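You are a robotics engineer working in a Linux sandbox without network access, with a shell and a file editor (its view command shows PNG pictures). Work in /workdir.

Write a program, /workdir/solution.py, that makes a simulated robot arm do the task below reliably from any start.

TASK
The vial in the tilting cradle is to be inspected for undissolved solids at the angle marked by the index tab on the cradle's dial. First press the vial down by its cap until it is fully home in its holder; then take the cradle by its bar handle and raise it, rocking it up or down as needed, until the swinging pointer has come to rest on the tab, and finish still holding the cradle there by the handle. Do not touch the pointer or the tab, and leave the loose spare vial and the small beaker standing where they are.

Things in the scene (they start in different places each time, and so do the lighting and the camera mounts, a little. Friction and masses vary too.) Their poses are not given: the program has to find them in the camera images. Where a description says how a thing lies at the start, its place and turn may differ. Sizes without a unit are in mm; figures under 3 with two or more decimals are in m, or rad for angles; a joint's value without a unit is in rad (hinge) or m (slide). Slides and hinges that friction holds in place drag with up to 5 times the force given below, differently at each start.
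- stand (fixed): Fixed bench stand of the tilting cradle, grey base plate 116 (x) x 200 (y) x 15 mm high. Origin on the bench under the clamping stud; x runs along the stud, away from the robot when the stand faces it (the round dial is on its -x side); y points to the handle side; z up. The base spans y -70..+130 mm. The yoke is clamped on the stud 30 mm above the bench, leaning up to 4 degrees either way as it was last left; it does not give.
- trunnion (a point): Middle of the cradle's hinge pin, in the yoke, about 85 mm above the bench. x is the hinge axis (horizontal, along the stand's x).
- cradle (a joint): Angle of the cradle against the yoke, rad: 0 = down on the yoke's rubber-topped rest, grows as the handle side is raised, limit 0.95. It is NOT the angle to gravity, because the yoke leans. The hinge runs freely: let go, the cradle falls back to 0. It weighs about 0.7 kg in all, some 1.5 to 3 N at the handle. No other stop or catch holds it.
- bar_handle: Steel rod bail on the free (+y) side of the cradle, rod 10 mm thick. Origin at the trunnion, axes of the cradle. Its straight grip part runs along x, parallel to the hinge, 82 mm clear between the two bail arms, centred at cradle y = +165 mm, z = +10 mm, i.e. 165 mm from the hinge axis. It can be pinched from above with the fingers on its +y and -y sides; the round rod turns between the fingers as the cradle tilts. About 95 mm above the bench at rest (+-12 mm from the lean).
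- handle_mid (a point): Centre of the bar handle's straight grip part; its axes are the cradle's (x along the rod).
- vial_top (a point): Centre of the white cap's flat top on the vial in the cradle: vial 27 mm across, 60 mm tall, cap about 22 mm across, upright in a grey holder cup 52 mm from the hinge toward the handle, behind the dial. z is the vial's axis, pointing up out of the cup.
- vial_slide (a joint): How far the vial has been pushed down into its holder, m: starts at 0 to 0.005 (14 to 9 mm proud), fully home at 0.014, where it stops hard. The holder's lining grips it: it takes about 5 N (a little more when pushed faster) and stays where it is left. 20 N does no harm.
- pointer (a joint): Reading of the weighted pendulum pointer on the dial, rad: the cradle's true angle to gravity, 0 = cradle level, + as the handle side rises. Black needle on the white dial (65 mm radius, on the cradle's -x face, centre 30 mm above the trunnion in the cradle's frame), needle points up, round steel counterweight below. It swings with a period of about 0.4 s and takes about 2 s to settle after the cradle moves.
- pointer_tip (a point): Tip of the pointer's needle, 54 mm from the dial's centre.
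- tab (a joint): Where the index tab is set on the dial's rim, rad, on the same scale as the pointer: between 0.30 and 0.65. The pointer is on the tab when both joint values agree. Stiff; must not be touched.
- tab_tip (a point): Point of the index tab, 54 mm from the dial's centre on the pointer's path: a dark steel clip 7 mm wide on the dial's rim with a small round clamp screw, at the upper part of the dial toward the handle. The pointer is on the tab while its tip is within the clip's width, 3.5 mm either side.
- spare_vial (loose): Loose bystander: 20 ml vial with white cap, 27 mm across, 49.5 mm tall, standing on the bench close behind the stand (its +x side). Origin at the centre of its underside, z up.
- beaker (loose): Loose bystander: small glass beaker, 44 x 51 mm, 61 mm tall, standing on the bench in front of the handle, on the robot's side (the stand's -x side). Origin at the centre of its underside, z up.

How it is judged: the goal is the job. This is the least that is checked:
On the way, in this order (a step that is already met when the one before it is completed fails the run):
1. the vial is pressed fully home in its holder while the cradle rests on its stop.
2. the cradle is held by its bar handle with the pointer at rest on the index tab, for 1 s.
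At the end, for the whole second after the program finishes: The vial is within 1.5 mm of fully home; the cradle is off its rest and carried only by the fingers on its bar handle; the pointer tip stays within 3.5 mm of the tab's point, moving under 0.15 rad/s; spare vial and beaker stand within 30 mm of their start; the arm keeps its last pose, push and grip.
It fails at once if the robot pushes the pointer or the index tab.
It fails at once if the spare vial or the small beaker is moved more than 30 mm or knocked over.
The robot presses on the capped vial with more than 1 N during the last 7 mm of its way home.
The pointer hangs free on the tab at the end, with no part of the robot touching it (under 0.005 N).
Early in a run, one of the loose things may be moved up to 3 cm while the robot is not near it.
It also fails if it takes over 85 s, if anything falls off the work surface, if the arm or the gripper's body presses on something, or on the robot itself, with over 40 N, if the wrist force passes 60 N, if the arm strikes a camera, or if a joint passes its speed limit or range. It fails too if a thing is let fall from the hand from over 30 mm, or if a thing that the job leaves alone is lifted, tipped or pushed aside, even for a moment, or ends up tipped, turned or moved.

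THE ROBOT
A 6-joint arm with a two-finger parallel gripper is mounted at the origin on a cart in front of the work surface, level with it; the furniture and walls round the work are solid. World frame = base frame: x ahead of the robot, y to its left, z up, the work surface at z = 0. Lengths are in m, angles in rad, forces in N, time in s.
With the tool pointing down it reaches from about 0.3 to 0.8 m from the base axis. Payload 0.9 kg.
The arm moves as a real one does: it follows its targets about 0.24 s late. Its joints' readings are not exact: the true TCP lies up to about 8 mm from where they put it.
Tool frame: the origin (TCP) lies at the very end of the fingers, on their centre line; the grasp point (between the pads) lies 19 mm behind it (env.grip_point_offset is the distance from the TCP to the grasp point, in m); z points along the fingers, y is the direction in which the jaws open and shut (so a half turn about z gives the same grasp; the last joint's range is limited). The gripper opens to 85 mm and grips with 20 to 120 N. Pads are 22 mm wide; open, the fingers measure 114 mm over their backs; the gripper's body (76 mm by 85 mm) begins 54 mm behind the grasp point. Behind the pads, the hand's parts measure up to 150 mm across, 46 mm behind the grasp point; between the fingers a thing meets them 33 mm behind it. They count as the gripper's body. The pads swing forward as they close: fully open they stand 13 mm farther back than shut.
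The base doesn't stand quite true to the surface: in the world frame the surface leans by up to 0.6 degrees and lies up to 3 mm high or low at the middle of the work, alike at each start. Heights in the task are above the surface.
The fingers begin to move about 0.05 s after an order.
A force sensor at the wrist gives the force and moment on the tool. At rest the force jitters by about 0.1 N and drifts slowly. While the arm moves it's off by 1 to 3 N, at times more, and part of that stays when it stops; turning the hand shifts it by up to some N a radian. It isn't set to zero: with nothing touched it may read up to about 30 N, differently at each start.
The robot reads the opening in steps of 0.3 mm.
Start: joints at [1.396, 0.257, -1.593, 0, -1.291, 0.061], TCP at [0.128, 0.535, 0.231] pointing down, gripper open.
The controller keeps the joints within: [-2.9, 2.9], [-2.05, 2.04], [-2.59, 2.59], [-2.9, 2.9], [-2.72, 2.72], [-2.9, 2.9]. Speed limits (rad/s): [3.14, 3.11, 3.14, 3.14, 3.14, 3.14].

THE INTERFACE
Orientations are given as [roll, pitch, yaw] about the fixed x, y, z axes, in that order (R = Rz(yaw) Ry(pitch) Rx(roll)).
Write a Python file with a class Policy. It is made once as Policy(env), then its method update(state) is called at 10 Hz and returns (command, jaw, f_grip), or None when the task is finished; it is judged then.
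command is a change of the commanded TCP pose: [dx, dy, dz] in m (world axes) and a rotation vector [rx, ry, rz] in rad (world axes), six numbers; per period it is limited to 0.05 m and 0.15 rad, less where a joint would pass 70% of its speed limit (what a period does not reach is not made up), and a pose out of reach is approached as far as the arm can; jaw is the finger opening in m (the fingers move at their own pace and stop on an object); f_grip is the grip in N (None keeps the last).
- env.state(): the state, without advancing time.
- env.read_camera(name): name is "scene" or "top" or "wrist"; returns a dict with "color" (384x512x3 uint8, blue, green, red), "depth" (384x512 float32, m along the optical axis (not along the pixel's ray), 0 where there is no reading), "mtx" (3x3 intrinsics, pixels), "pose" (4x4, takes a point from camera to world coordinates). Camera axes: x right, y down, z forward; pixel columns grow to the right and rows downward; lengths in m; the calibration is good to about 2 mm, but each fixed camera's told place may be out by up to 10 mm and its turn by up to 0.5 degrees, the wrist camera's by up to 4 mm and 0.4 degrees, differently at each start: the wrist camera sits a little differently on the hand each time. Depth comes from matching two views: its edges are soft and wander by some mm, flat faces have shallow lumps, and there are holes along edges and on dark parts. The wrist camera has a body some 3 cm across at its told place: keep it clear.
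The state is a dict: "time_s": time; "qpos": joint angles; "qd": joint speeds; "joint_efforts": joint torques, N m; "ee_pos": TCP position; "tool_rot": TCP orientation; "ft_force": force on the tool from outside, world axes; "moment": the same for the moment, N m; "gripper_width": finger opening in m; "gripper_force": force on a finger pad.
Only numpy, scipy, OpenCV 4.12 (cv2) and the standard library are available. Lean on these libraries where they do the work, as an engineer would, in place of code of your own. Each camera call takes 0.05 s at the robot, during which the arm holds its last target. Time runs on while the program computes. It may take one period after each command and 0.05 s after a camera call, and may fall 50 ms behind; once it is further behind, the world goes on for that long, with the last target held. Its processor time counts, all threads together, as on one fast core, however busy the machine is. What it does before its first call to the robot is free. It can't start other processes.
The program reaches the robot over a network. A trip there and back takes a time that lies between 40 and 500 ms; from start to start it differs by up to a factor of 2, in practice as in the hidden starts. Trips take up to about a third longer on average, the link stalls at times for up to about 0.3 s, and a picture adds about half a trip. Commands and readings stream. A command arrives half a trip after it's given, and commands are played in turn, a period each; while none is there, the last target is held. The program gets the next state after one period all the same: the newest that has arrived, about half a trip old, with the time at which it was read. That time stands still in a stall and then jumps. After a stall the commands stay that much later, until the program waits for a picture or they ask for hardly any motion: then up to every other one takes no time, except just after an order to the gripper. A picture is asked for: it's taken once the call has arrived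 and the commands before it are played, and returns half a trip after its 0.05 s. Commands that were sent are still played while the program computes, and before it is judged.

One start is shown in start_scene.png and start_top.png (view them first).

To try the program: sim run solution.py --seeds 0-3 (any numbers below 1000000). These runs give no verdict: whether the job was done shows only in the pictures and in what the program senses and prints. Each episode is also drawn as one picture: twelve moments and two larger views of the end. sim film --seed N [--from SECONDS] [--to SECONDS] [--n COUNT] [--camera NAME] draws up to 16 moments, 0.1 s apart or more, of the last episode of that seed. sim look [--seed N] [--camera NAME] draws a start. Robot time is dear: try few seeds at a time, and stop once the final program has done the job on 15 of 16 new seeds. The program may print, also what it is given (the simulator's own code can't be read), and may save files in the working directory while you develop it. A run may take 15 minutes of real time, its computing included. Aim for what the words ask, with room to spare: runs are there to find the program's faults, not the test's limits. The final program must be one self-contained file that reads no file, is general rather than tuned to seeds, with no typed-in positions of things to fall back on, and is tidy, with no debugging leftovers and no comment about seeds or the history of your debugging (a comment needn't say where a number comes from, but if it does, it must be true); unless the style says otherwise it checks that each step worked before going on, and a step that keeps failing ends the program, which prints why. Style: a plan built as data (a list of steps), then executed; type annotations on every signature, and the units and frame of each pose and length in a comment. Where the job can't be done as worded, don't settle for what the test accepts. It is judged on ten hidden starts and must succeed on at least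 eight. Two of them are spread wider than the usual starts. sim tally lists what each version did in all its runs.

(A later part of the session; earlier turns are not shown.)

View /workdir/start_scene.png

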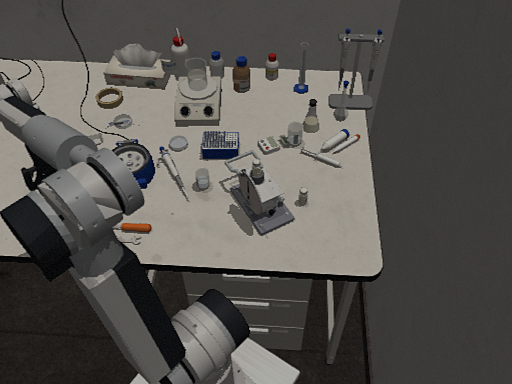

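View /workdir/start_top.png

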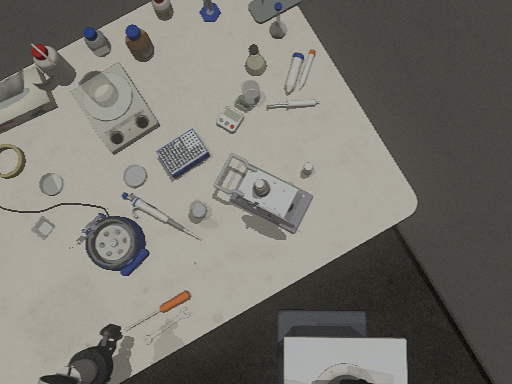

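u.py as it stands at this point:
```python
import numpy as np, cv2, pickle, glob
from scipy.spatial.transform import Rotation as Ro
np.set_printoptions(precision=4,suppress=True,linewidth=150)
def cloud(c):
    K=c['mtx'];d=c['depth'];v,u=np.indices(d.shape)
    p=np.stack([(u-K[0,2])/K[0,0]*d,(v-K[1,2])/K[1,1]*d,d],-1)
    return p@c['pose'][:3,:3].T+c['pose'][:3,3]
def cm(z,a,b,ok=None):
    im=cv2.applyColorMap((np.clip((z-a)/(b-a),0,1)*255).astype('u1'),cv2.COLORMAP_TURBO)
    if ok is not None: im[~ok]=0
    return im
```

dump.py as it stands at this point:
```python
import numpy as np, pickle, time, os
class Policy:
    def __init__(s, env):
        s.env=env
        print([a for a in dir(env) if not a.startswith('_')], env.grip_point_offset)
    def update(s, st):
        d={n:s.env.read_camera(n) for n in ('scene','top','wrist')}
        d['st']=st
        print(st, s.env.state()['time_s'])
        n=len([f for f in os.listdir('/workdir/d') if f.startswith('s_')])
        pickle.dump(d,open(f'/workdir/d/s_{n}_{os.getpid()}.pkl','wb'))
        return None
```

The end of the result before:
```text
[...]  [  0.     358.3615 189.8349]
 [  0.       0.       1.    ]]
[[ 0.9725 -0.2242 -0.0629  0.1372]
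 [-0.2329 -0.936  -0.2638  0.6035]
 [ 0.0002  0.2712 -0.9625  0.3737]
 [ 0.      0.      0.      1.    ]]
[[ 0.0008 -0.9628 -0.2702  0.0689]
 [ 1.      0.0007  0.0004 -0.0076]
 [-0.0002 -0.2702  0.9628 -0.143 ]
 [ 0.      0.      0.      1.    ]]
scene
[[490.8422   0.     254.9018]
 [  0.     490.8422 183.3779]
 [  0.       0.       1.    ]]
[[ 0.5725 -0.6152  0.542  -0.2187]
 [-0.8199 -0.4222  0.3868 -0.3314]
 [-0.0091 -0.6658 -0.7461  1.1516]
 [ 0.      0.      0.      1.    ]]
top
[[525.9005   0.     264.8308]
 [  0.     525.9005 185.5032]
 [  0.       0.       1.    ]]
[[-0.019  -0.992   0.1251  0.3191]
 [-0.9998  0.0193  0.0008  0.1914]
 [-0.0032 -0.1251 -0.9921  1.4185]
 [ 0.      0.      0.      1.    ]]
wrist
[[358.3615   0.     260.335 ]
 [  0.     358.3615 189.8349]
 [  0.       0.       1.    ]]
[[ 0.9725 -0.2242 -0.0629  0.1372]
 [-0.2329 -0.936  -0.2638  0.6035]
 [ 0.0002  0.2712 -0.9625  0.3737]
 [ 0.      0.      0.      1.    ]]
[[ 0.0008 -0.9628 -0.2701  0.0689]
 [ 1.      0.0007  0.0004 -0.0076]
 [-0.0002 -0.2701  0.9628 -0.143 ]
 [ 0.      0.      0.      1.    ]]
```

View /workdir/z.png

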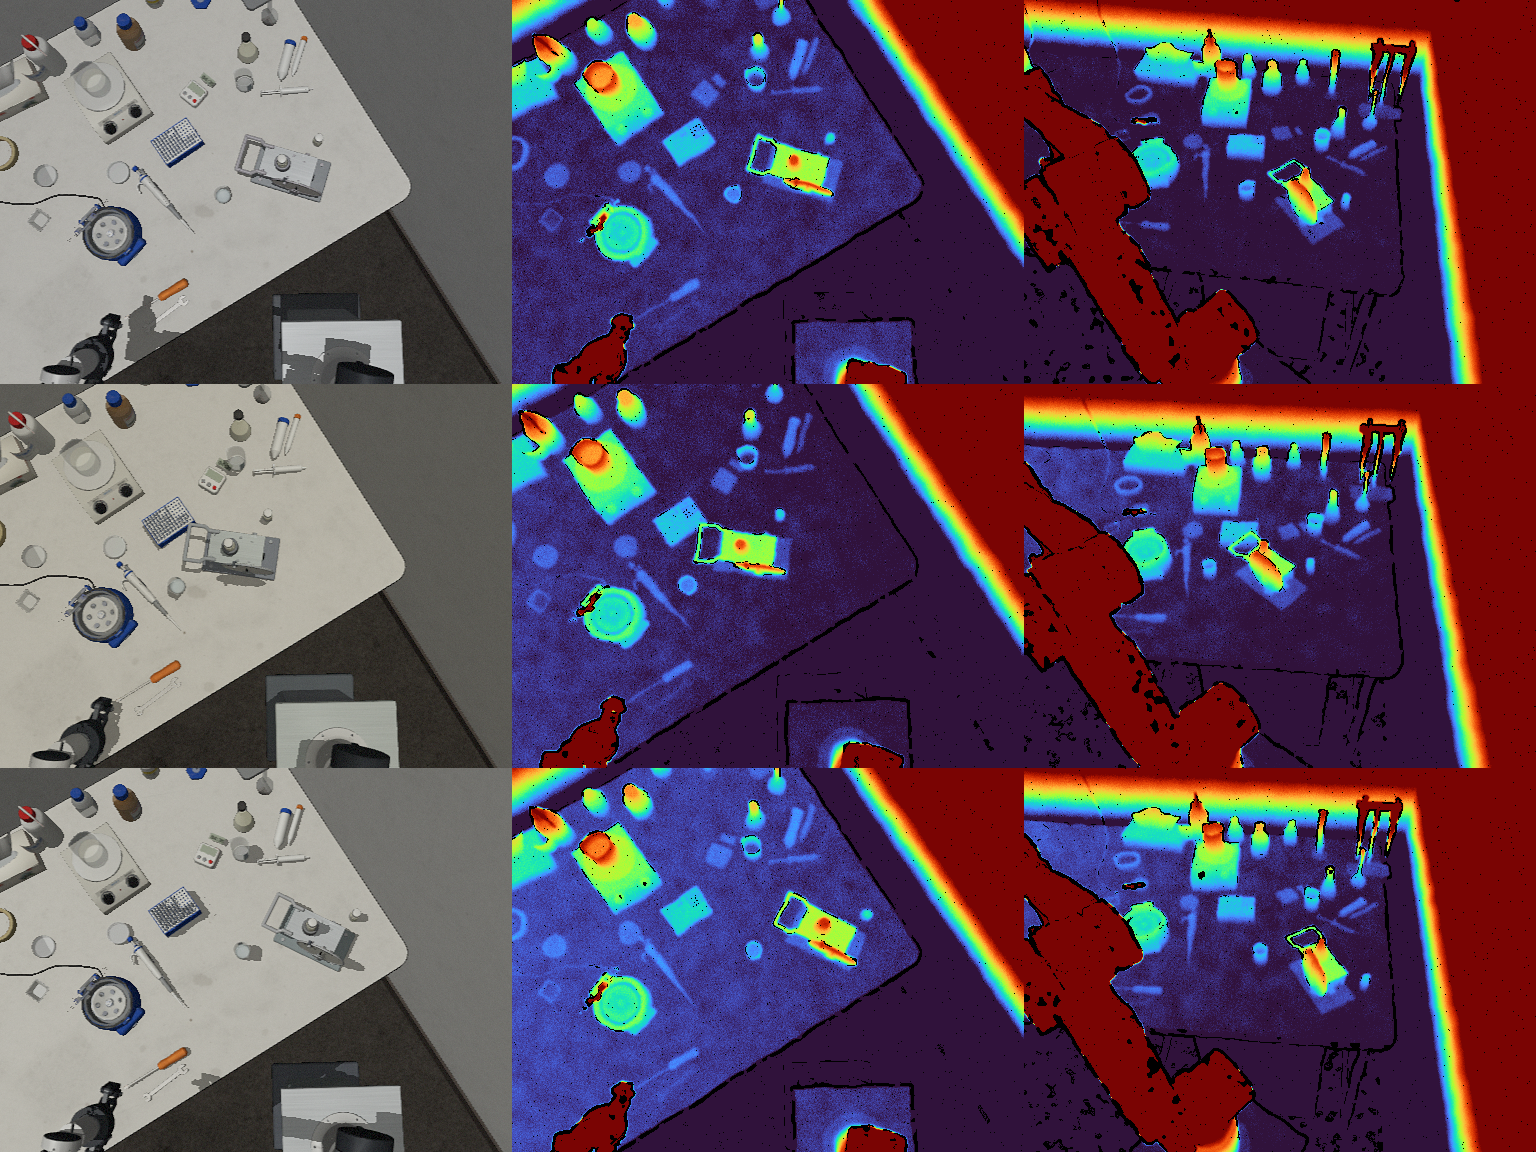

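```bash
cd /workdir; cat > t1.py <<'E'
from u import *
ims=[]
for f in sorted(glob.glob('d/s_*')):
    d=pickle.load(open(f,'rb'))
    c=d['top'];P=cloud(c)[c['depth']>0]
    m=(P[:,0]>.25)&(P[:,0]<.75)&(abs(P[:,1]-.1)<.35)&(abs(P[:,2])<.03)
    Q=P[m]
    for t in (.02,.01,.005,.004):
        A=np.c_[Q[:,:2],np.ones(len(Q))]
        w=np.linalg.lstsq(A,Q[:,2],rcond=None)[0] if t==.02 else np.linalg.lstsq(A[k],Q[k,2],rcond=None)[0]
        k=abs(A@w-Q[:,2])<t
    print(w)
    P[:,2]-=np.c_[P[:,:2],np.ones(len(P))]@w
    H=np.zeros((125,125));i=((.75-P[:,0])/.004).astype(int);j=((.3-P[:,1])/.004).astype(int)
    m=(i>=0)&(i<125)&(j>=0)&(j<125);np.maximum.at(H,(i[m],j[m]),P[m,2])
    im=cv2.resize(cm(H,0,.2),None,fx=4,fy=4,interpolation=0)
    im[::100]=255;im[:,::100]=255
    ims.append(im)
cv2.imwrite('z.png',np.vstack([np.hstack(ims[:3]),np.hstack(ims[3:])]))
E
python3 t1.py
```

View /workdir/z.png

```text
[-0.0023 -0.0008  0.0073]
[-0.0018  0.0132 -0.    ]
[0.0009 0.0088 0.0079]
[-0.0017  0.0034  0.0028]
[-0.0034  0.0081 -0.0092]
[-0.0023  0.0053 -0.009 ]
```

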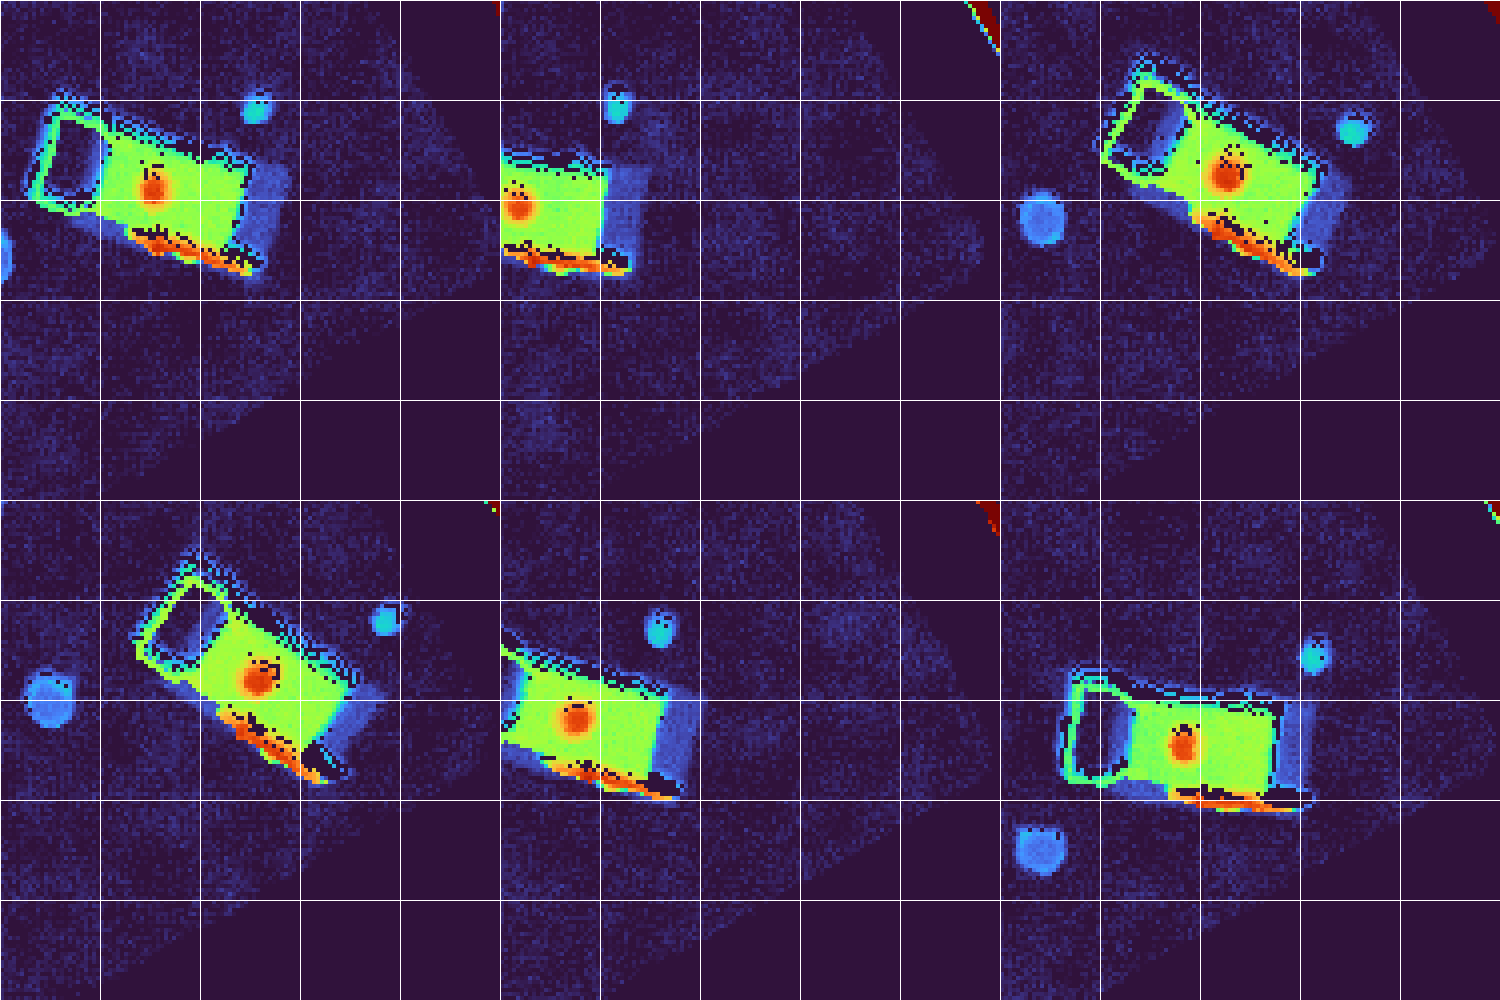

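```bash
cd /workdir; cat > coarse.py <<'E'
import numpy as np, cv2
def cloud(c):
    K=c['mtx'];d=c['depth'];v,u=np.indices(d.shape)
    p=np.stack([(u-K[0,2])/K[0,0]*d,(v-K[1,2])/K[1,1]*d,d],-1)
    return p@c['pose'][:3,:3].T+c['pose'][:3,3]
def coarse(c):
    P=cloud(c)[c['depth']>0]
    Q=P[(np.hypot(P[:,0],P[:,1])>.3)&(np.hypot(P[:,0],P[:,1])<.85)&(abs(P[:,2])<.025)][::7]
    A=np.c_[Q[:,:2],np.ones(len(Q))];k=np.ones(len(Q),bool)
    for t in (.01,.005,.004,.004):
        w=np.linalg.lstsq(A[k],Q[k,2],rcond=None)[0];k=abs(A@w-Q[:,2])<t
    P[:,2]-=np.c_[P[:,:2],np.ones(len(P))]@w
    r=.005;H=np.zeros((200,280),'f4');i=((P[:,0]-.05)/r).astype(int);j=((P[:,1]+.6)/r).astype(int)
    m=(i>=0)&(i<200)&(j>=0)&(j<280);np.maximum.at(H,(i[m],j[m]),np.clip(P[m,2],0,.22))
    g=np.arange(-32,33)*r;X,Y=np.meshgrid(g,g,indexing='ij');best=[]
    for a in np.radians(np.arange(-180,180,4)):
        x=np.cos(a)*X+np.sin(a)*Y;y=-np.sin(a)*X+np.cos(a)*Y+.052
        T=np.zeros_like(X)
        T[(abs(x)<.058)&(y>-.07)&(y<.13)]=.015
        T[(abs(x)<.052)&(y>.1)&(y<.171)&((abs(x)>.040)|(y>.159))]=.095
        T[(abs(x)<.045)&(y>-.04)&(y<.105)]=.107
        T[np.hypot(x,y-.052)<.016]=.17
        k=(abs(x+.058)<.007)&(abs(y)<.064);T[k]=.115+np.sqrt(.065**2-y[k]**2)
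        M=((abs(x)<.08)&(y>-.08)&(y<.185)).astype('f4')
        S=cv2.matchTemplate(H,T.astype('f4'),cv2.TM_SQDIFF,mask=M)/M.sum()
        ii,jj=np.unravel_index(S.argmin(),S.shape)
        best.append((np.sqrt(S.min()),a,.05+(ii+32.5)*r,-.6+(jj+32.5)*r))
    best.sort();s,a,x,y=best[0]
    far=[b[0] for b in best if np.hypot(b[2]-x,b[3]-y)>.05 or abs(b[1]-a)>.6]
    return np.array([x+.052*np.sin(a),y-.052*np.cos(a),.085]),a,s,min(far)
if __name__=='__main__':
    import glob,pickle,time
    for f in sorted(glob.glob('d/s_*')):
        t=time.time();print(coarse(pickle.load(open(f,'rb'))['top']),time.time()-t)
E
python3 coarse.py
(cat coarse.py | sed '/^if __name__/,$d'; cat <<'E'
import pickle,os
from scipy.spatial.transform import Rotation as Ro
class Policy:
    def __init__(s,env):
        s.env=env;s.g=s.run();s.log=[];s.pics=[];s.jaw=.085
    def update(s,st):
        s.st=st;s.log.append(st)
        try: return next(s.g),s.jaw,None
        except StopIteration:
            pickle.dump((s.log,s.pics,s.est),open(f'/workdir/d/v_{os.getpid()}.pkl','wb'));return None
    def move(s,p,R,T):
        p0,R0=s.p,s.R;rv=(R*R0.inv()).as_rotvec();n=int(T*10);l=0
        for i in range(1,n+1):
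            u=i/n;u=u*u*(3-2*u);yield np.r_[(p-p0)*(u-l),rv*(u-l)];l=u
        s.p,s.R=p,R
    def wait(s,n):
        for i in range(n): yield np.zeros(6)
    def run(s):
        o,a,_,_=coarse(s.env.read_camera('top'));s.est=(o,a);print(o,a)
        s.p=s.st['ee_pos'].copy();s.R=Ro.from_euler('xyz',s.st['tool_rot'])
        Z=Ro.from_euler('z',a);D=Ro.from_euler('xyz',[np.pi,0,np.pi])
        yield from s.move(s.p+[0,0,.09],Ro.from_euler('z',.3)*s.R,1)
        for (x,y,z,ty,tx,T) in [(-.02,.09,.18,0,0,3),(-.10,.03,.14,-30,0,2),(-.15,.0,.11,-45,0,2),(0,.14,.14,-25,-30,2.5),(0,.14,.14,-25,-10,1.5)]:
            yield from s.move(o+Z.apply([x,y,z]),Z*Ro.from_euler('x',tx,degrees=True)*Ro.from_euler('y',ty,degrees=True)*D,T)
            yield from s.wait(10)
            c=s.env.read_camera('wrist');s.pics.append((c,s.env.state()));print(s.st['qpos'].round(2),(s.st['ee_pos']-s.p).round(4),s.st['ft_force'].round(1))
E
) > survey.py; sim run survey.py --seeds 0; ls d pics
```

```text
(array([0.55316686, 0.09751439, 0.085     ]), np.float64(-0.2792526803190927), np.float32(0.030854635), np.float32(0.044911094)) 0.44719767570495605
(array([0.545263  , 0.23100606, 0.085     ]), np.float64(-0.13962634015954636), np.float32(0.0338665), np.float32(0.046458356)) 0.43457555770874023
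(array([0.55808748, 0.03158673, 0.085     ]), np.float64(-0.4886921905584123), np.float32(0.03252445), np.float32(0.045833346)) 0.4204111099243164
(array([ 0.5499442, -0.0015985,  0.085    ]), np.float64(-0.5585053606381855), np.float32(0.032378126), np.float32(0.046286542)) 0.4272739887237549
(array([0.52316686, 0.17751439, 0.085     ]), np.float64(-0.2792526803190927), np.float32(0.03365446), np.float32(0.044071488)) 0.45272326469421387
(array([0.50387266, 0.06562667, 0.085     ]), np.float64(-0.06981317007977318), np.float32(0.03413513), np.float32(0.046844516)) 0.4051048755645752
seed 0: ran (21.04 s, 0.31 s of it while the program computed)
  peaks (forces smoothed over 0.04 s; joint_speed as a share of its limit): {'wrist_N': 0.6, 'joint_speed': 0.35}
  printed:
    [ 0.5499442 -0.0015985  0.085    ] -0.5585053606381855
    [ 0.2   0.33 -1.43  0.   -1.39 -2.38] [0.     0.0002 0.0007] [  2.    8.5 -16.7]
    [ 0.49 -0.1  -2.14 -0.58 -0.91 -1.77] [0.0001 0.0002 0.0005] [  2.4   8.1 -17.6]
    [ 0.72 -0.19 -2.44 -1.01 -0.93 -1.21] [0.0001 0.0003 0.0006] [  3.1   8.1 -18.7]
    [ 0.51  0.57 -1.38 -0.63 -1.46 -2.03] [0.     0.0003 0.0006] [  1.8   7.8 -17.4]
    [ 0.45  0.37 -1.59 -0.51 -1.14 -1.97] [0.0001 0.0003 0.0005] [  2.2   8.2 -17.6]
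seed 0 drawn, picture: /workdir/pics/film_7_0.png
1 run
d:
s_0_945.pkl
s_1_940.pkl
s_2_943.pkl
s_3_939.pkl
s_4_973.pkl
s_5_976.pkl
v_1073.pkl

pics:
film_7_0.png
look_1.png
look_2.png
look_3.png
look_4.png
```

```bash
cd /workdir; python3 -c "
from u import *
log,pics,est=pickle.load(open('d/v_1073.pkl','rb'))
ims=[np.vstack([c['color'],cm(cloud(c)[...,2],0,.2,c['depth']>0)]) for c,s in pics]
ims.append(ims[0]*0)
cv2.imwrite('z.png',np.vstack([np.hstack(ims[:3]),np.hstack(ims[3:])]))
"
```

View /workdir/z.png

View /workdir/pics/film_7_0.png

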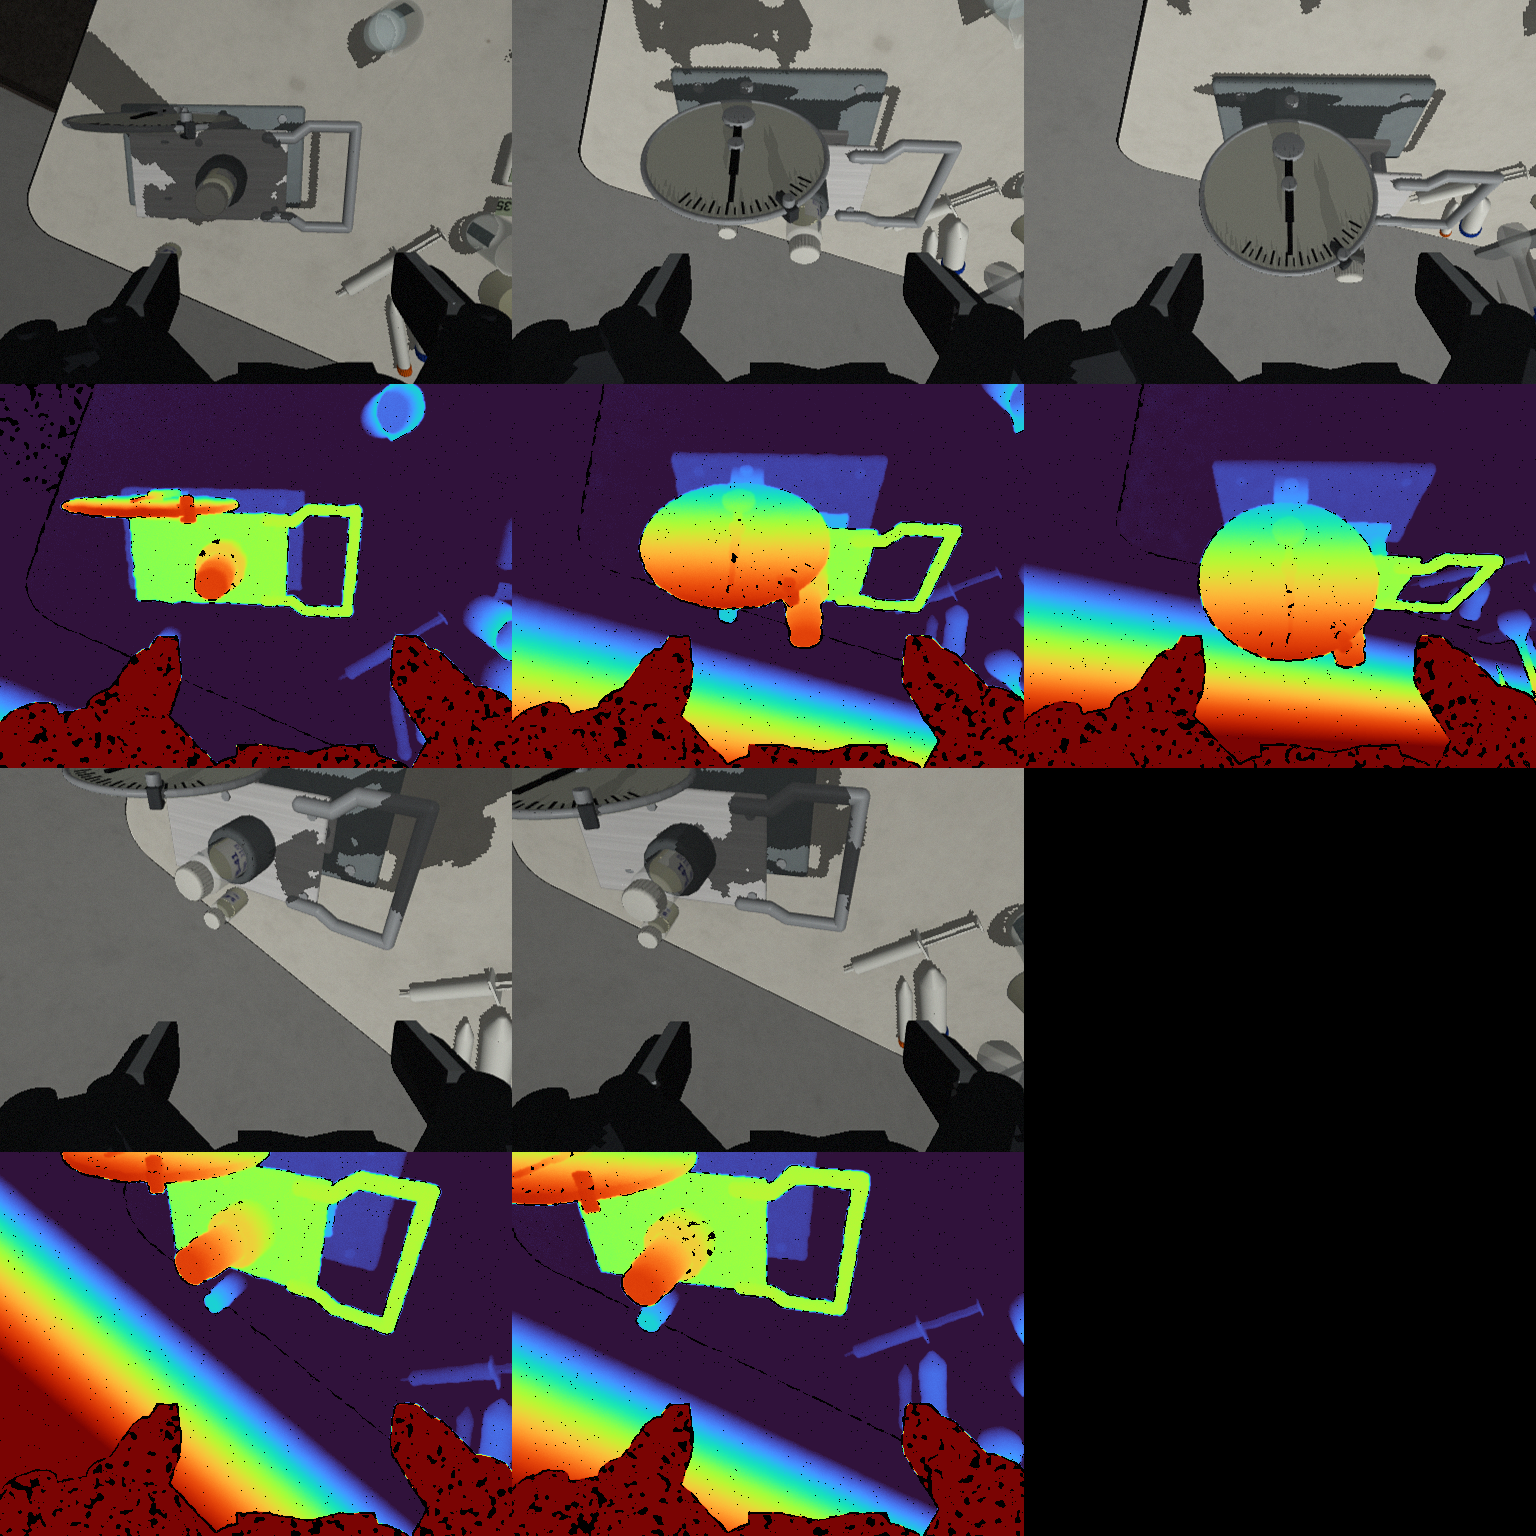

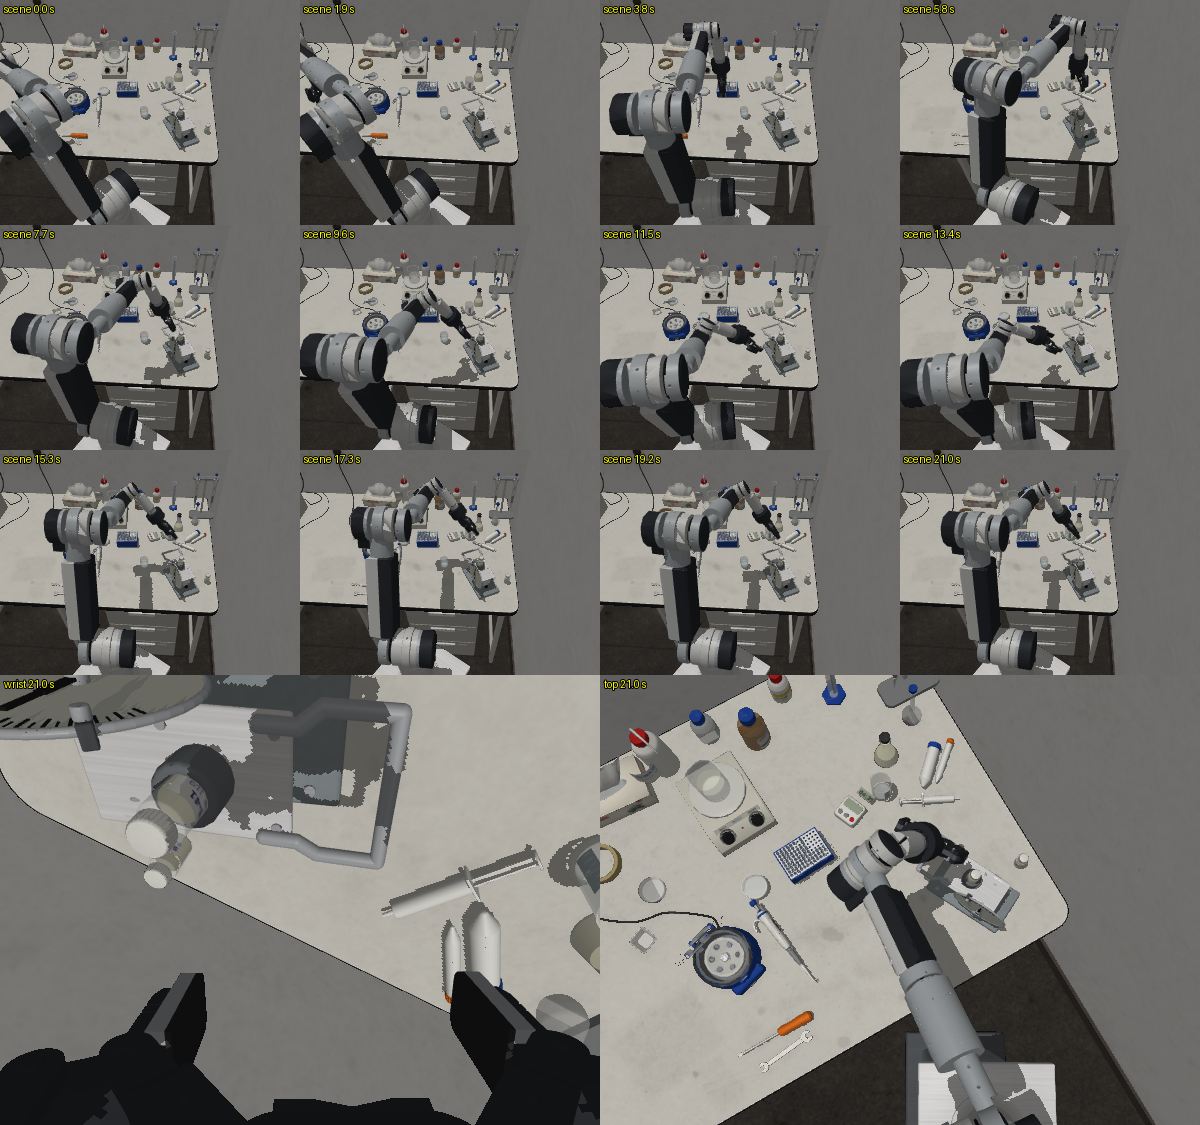

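```bash
cd /workdir; cat > kin.py <<'E'
from u import *
from scipy.optimize import least_squares
def fk(q,g,allp=False):
    # g: h, upper, fore, ox(elbow offset), wx, tool, y1,y2,y3
    R=np.eye(3);p=np.zeros(3);pts=[]
    ax=[('z',1),('y',1),('y',-1),('z',S[0]),('y',S[1]),('z',S[2])]
    off=[[0,0,0],[g[8],0,g[0]],[0,0,g[1]],[g[3],g[6],0],[0,0,g[2]],[g[4],g[7],0]]
    for (a,s),o,t in zip(ax,off,q):
        p=p+R@o;R=R@Ro.from_euler(a,s*t).as_matrix();pts.append(p)
    p=p+R@[0,0,g[5]];R=R@Ro.from_euler('z',g[9]).as_matrix()
    return (p,R,pts) if allp else (p,R)
S=(1,-1,1)
if __name__=='__main__':
    log,pics,est=pickle.load(open('d/v_1073.pkl','rb'));log=log[::5]
    def res(g):
        o=[]
        for s in log:
            p,R=fk(s['qpos'],g);o+=[p-s['ee_pos'],Ro.from_matrix(R.T@Ro.from_euler('xyz',s['tool_rot']).as_matrix()).as_rotvec()]
        return np.concatenate(o)
    for S in [(1,-1,1),(-1,-1,1),(1,-1,-1),(-1,-1,-1)]:
        r=least_squares(res,[.2,.4,.4,0,0,.3,0,0,0,3.]);print(S,r.x,abs(r.fun).max())
E
python3 kin.py
cat > geo.py <<'E'
from u import *
log,pics,est=pickle.load(open('d/v_1073.pkl','rb'))
o,a=est;Z=Ro.from_euler('z',a).as_matrix()
rows=[]
for c,s in pics[:4]:
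    P=(cloud(c)-o)@Z;ok=(c['depth']>.15)&(abs(P[...,0])<.1)&(P[...,1]>-.1)&(P[...,1]<.2)&(P[...,2]<.11)
    P=P[ok];C=c['color'][ok];r=[]
    for i,j,k,sg in((1,0,2,1),(1,2,0,-1)):
        im=np.full((440,660,3),(90,40,0),'u1');od=np.argsort(sg*P[:,k])
        for dx in(0,1):
          for dy in (0,1):
            im[np.clip((220-P[od,j]*2000).astype(int)+dx,0,439),(200+P[od,i]*2000).astype(int)+dy]=np.clip(C[od]*1.5,0,255)
        im[20::40,::4]=(0,255,255);im[::4,::40]=(0,255,255);im[220]=(0,0,255);im[:,200]=(0,0,255);r.append(im)
    rows.append(np.hstack(r))
cv2.imwrite('z.png',np.vstack(rows))
cv2.imwrite('z2.png',np.vstack([cv2.resize(np.clip(pics[i][0]['color'][y:y+120,x:x+200]*1.6,0,255).astype('u1'),None,fx=5,fy=5,interpolation=cv2.INTER_CUBIC) for i,x,y in((1,130,130),(2,170,165),(3,50,0))]))
E
python3 geo.py
```

View /workdir/z.png

View /workdir/z2.png

```text
(1, -1, 1) [ 0.2706  0.4097  0.4628  0.     -0.      0.3079  0.0126 -0.0459 -0.      3.1416] 1.438081875804187e-10
(-1, -1, 1) [ 0.0778  0.1696  0.3241  0.1057  0.0056 -0.1949 -0.1682  0.121   0.2238  2.7034] 1.53561607240741
(1, -1, -1) [ 0.2706  0.4097  0.4628 -0.      0.      0.3079  0.0126 -0.0459 -0.      5.4167] 3.0368808313255973
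(-1, -1, -1) [ 0.0778  0.1696  0.3241  0.1057  0.0056 -0.1949 -0.1682  0.121   0.2238  4.9197] 2.9275923117947533
```

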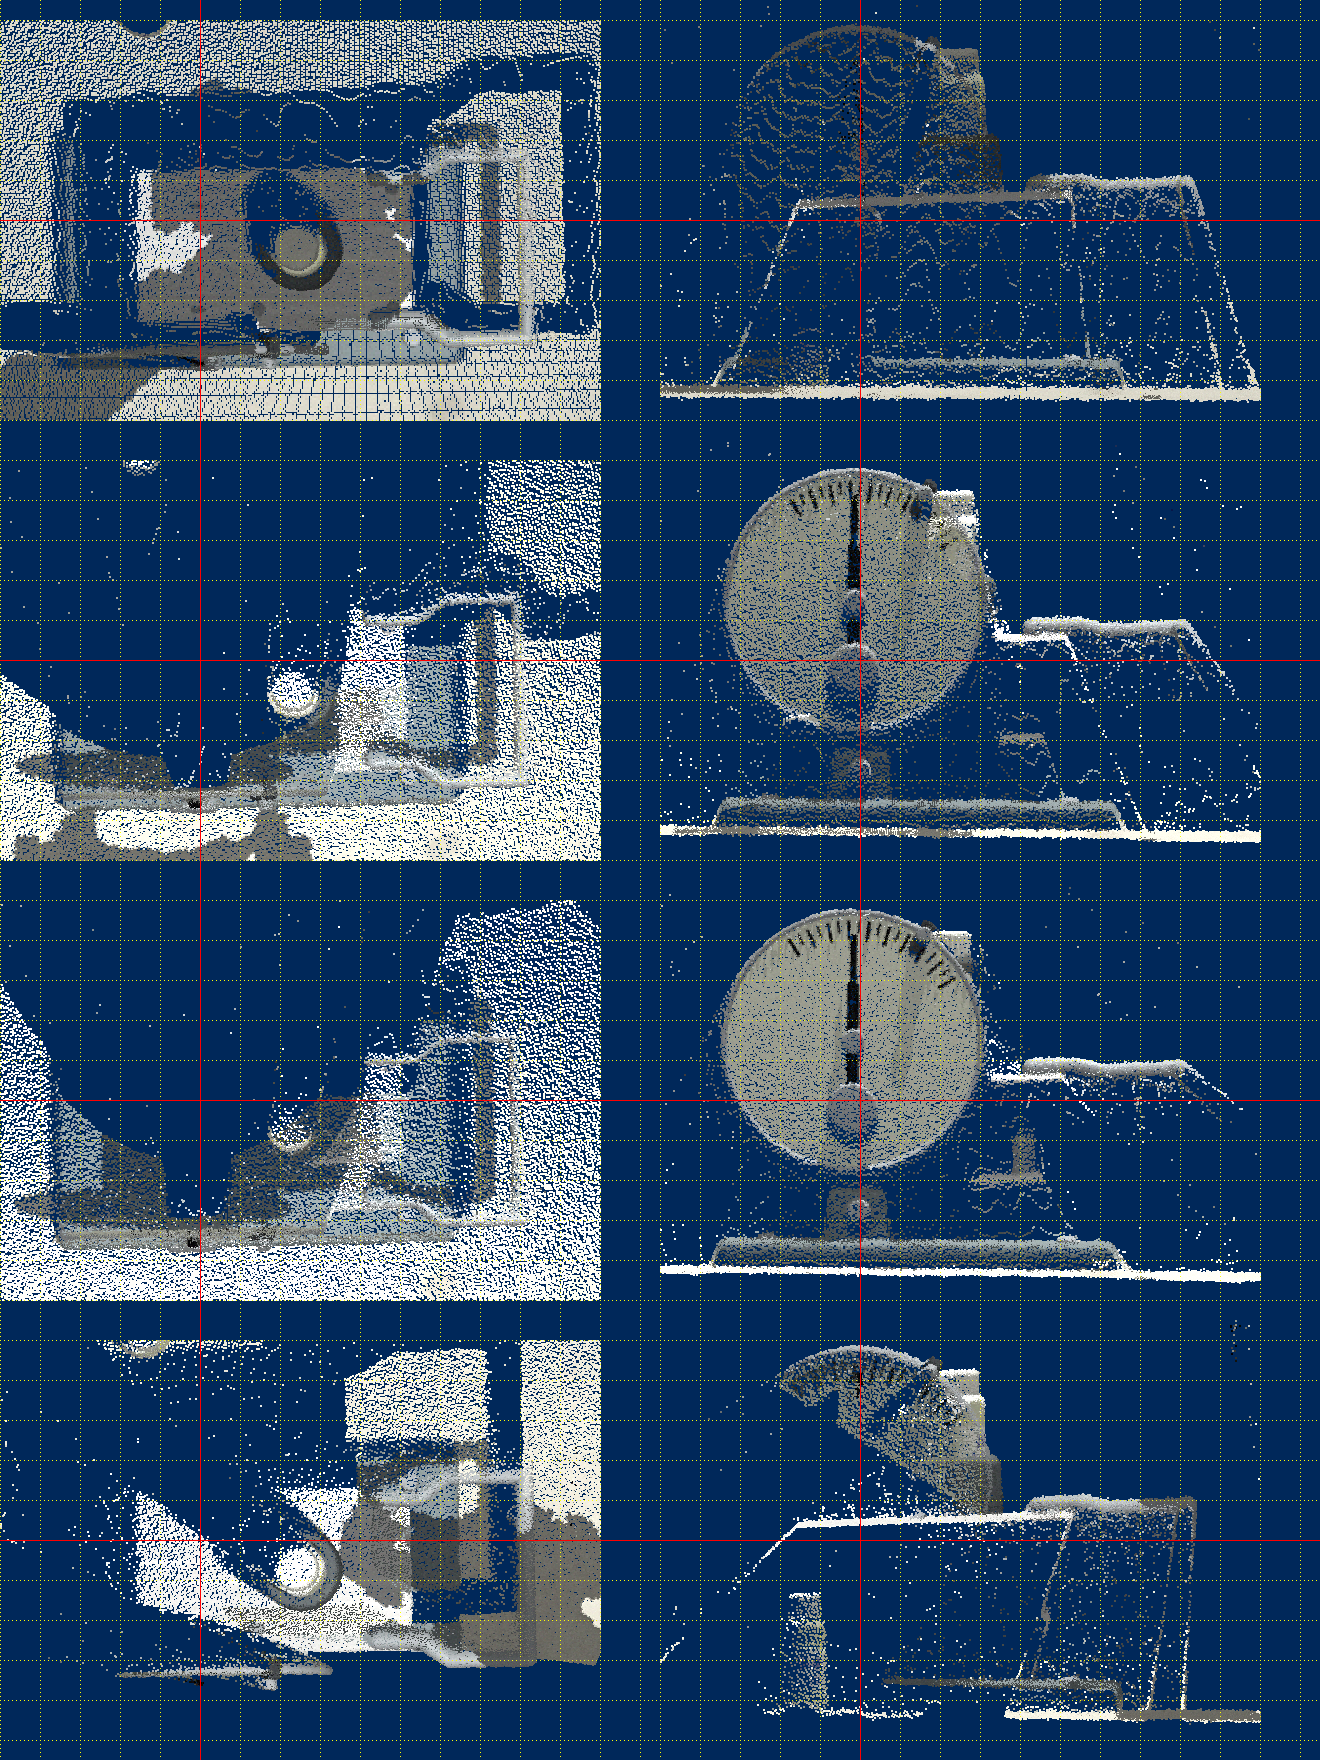

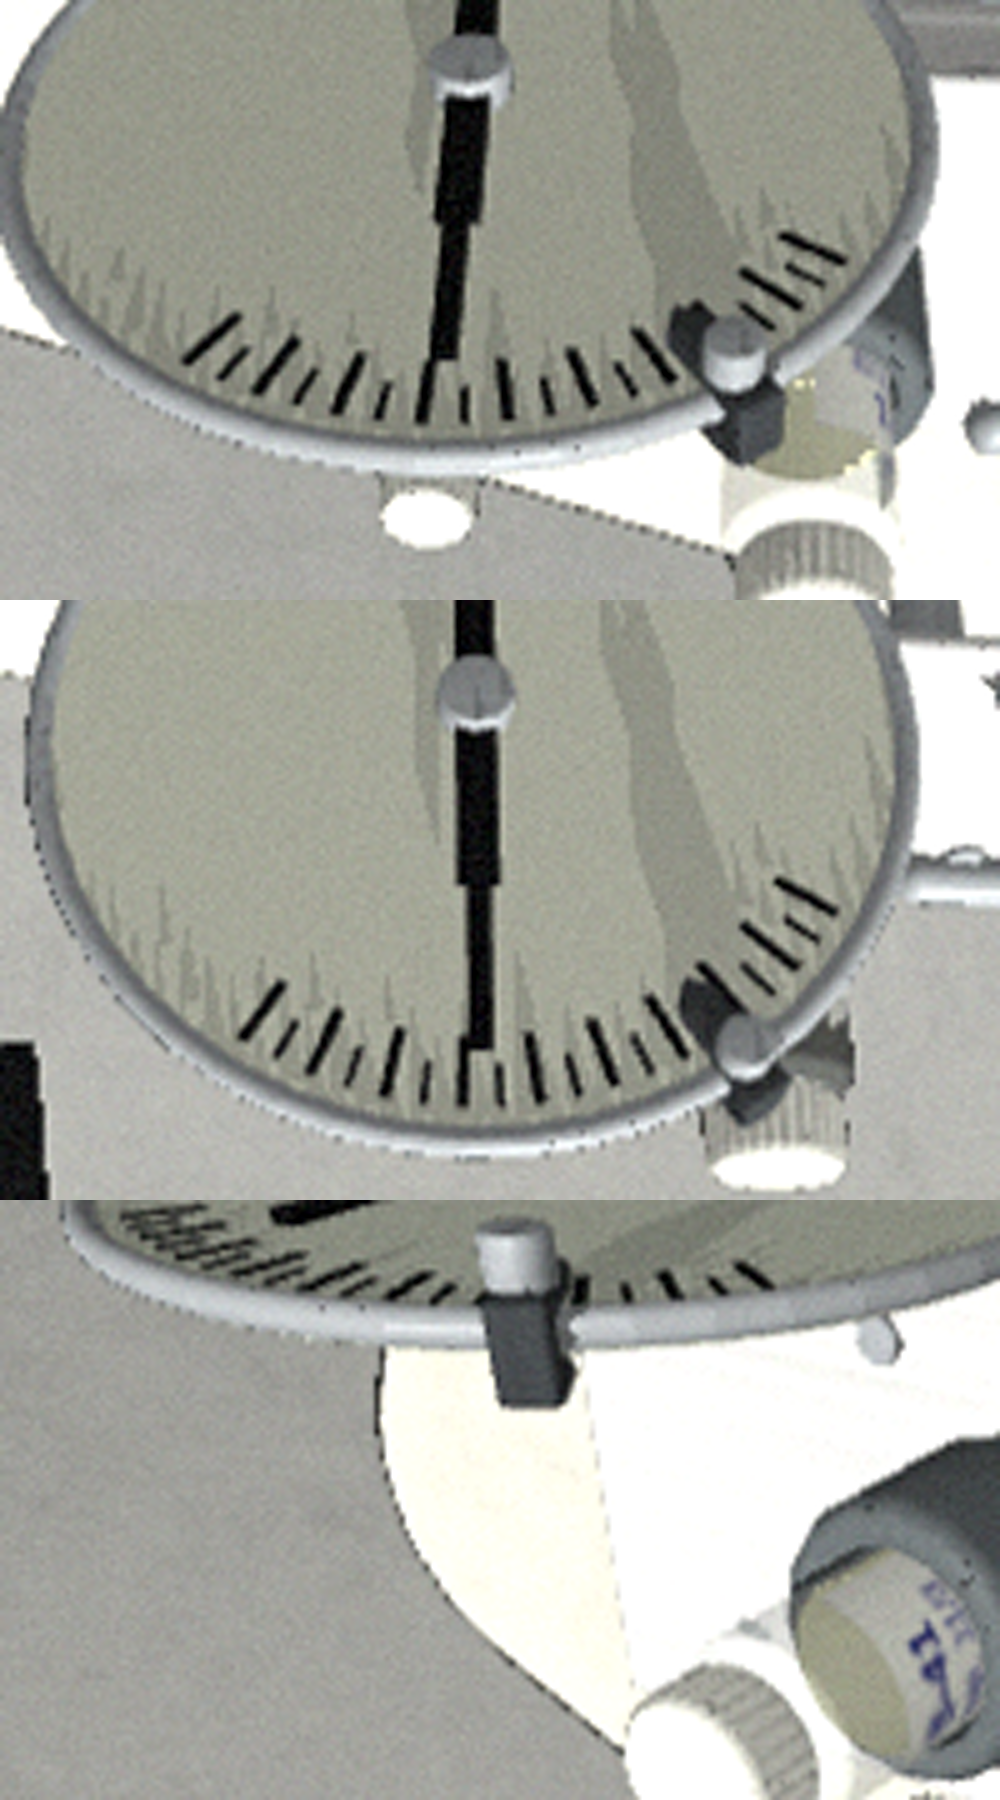

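```bash
cd /workdir; sed -i 's/print(st, s.env.state()\[.time_s.\])/pass/; /dir(env)/d' dump.py; sim run dump.py --seeds 6-17 | tail -1; python3 - <<'E'
from u import *
from coarse import coarse
ims=[]
for f in sorted(glob.glob('d/s_*')):
    d=pickle.load(open(f,'rb'));o,a,s,s2=coarse(d['top'])
    st=d['st'];R=Ro.from_euler('xyz',st['tool_rot']).as_matrix()
    c=d['wrist'];P=((cloud(c)-st['ee_pos'])@R)[c['depth']>0]
    m=(P[:,2]<.01)&(P[:,2]>-.04)&(abs(P[:,0])<.025)&(abs(P[:,1])<.07)
    Q=P[m];L=Q[Q[:,1]<0];Rr=Q[Q[:,1]>0]
    print(o[:2],'yaw %.0f az %.0f r %.3f'%(np.degrees(a),np.degrees(np.arctan2(o[1],o[0])),np.hypot(*o[:2])),'%.4f %.4f'%(s,s2),np.median(L,0)*1e3,np.median(Rr,0)*1e3,len(L),len(Rr))
    if len(ims)<4:
        r=[]
        for i,j in((1,2),(1,0)):
            im=np.zeros((300,700),'u1');k=(abs(P[:,1])<.069)&(abs(P[:,j]+.01*(j==2)*2)<.029)&(P[:,2]<.01)&(P[:,2]>-.05)
            im[(150-(P[k,j]+.02*(j==2))*5000).astype(int),(350+P[k,1]*5000).astype(int)]=255;im[::50,::3]=128;im[::3,::50]=128;r.append(im)
        ims.append(np.hstack(r))
cv2.imwrite('z.png',np.vstack(ims))
E
```

View /workdir/z.png

```text
12 run
[0.5532 0.0975] yaw -16 az 10 r 0.562 0.0309 0.0449 [  7.1977 -41.7613 -30.2165] [  5.6159  44.5938 -30.3189] 1756 2110
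[0.5303 0.131 ] yaw -8 az 14 r 0.546 0.0338 0.0460 [  4.9228 -44.2875 -29.2941] [  3.6147  41.738  -28.2615] 1823 2372
[0.5449 0.1934] yaw -32 az 20 r 0.578 0.0338 0.0443 [  8.542  -42.0827 -30.5855] [  5.9086  44.0295 -31.2195] 1544 1974
[0.4263 0.17  ] yaw -24 az 22 r 0.459 0.0334 0.0426 [  4.3215 -40.691  -29.3484] [  2.9649  45.0983 -29.961 ] 1847 2201
[0.5967 0.1666] yaw -12 az 16 r 0.620 0.0357 0.0464 [  7.406  -40.0029 -30.671 ] [  4.9735  46.2169 -30.4011] 1568 2250
[0.4761 0.1656] yaw 4 az 19 r 0.504 0.0356 0.0462 [  5.5809 -40.9899 -29.9224] [  3.5443  45.2523 -29.9506] 1643 2368
[0.4818 0.1725] yaw 16 az 20 r 0.512 0.0347 0.0446 [  5.0754 -42.5759 -30.7122] [  2.9225  43.4988 -30.717 ] 1692 2244
[0.5967 0.0816] yaw -12 az 8 r 0.602 0.0335 0.0459 [  9.4236 -42.5297 -30.664 ] [  7.3629  43.5802 -30.5832] 1629 1997
[0.5639 0.0127] yaw -48 az 1 r 0.564 0.0341 0.0462 [  7.4428 -45.2644 -30.8345] [  5.9032  40.5453 -30.2332] 1586 2015
[0.5453 0.231 ] yaw -8 az 23 r 0.592 0.0339 0.0465 [  5.8595 -44.5783 -30.6901] [  3.9956  41.4772 -29.6529] 1685 2280
[0.5581 0.0316] yaw -28 az 3 r 0.559 0.0325 0.0458 [  4.4799 -41.5344 -29.9998] [  3.3551  44.8249 -29.3589] 1795 2220
[ 0.5499 -0.0016] yaw -32 az -0 r 0.550 0.0324 0.0463 [  4.9921 -40.4256 -30.5221] [  3.2569  45.4702 -30.2929] 1587 2180
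[0.5232 0.1775] yaw -16 az 19 r 0.552 0.0337 0.0441 [  8.2506 -42.0913 -28.2477] [  6.006   44.215  -28.1166] 1755 2475
[0.5039 0.0656] yaw -4 az 7 r 0.508 0.0341 0.0468 [ 10.3013 -40.8661 -29.3656] [  7.7191  45.237  -28.2184] 1724 2372
[0.5161 0.0256] yaw 4 az 3 r 0.517 0.0337 0.0455 [  7.3898 -40.6911 -30.7573] [  4.6359  45.4022 -30.9604] 1411 2118
[0.5799 0.0484] yaw -32 az 5 r 0.582 0.0335 0.0452 [  7.0059 -43.057  -30.5476] [  5.8497  43.12   -29.8117] 1723 2075
[0.5618 0.0875] yaw 16 az 9 r 0.569 0.0324 0.0451 [  7.124  -40.6948 -29.9783] [  4.7991  45.999  -29.9482] 1691 2363
[0.5582 0.2025] yaw -16 az 20 r 0.594 0.0356 0.0460 [  6.4227 -43.4876 -30.4983] [  5.1426  42.7415 -30.2461] 1699 2043
```

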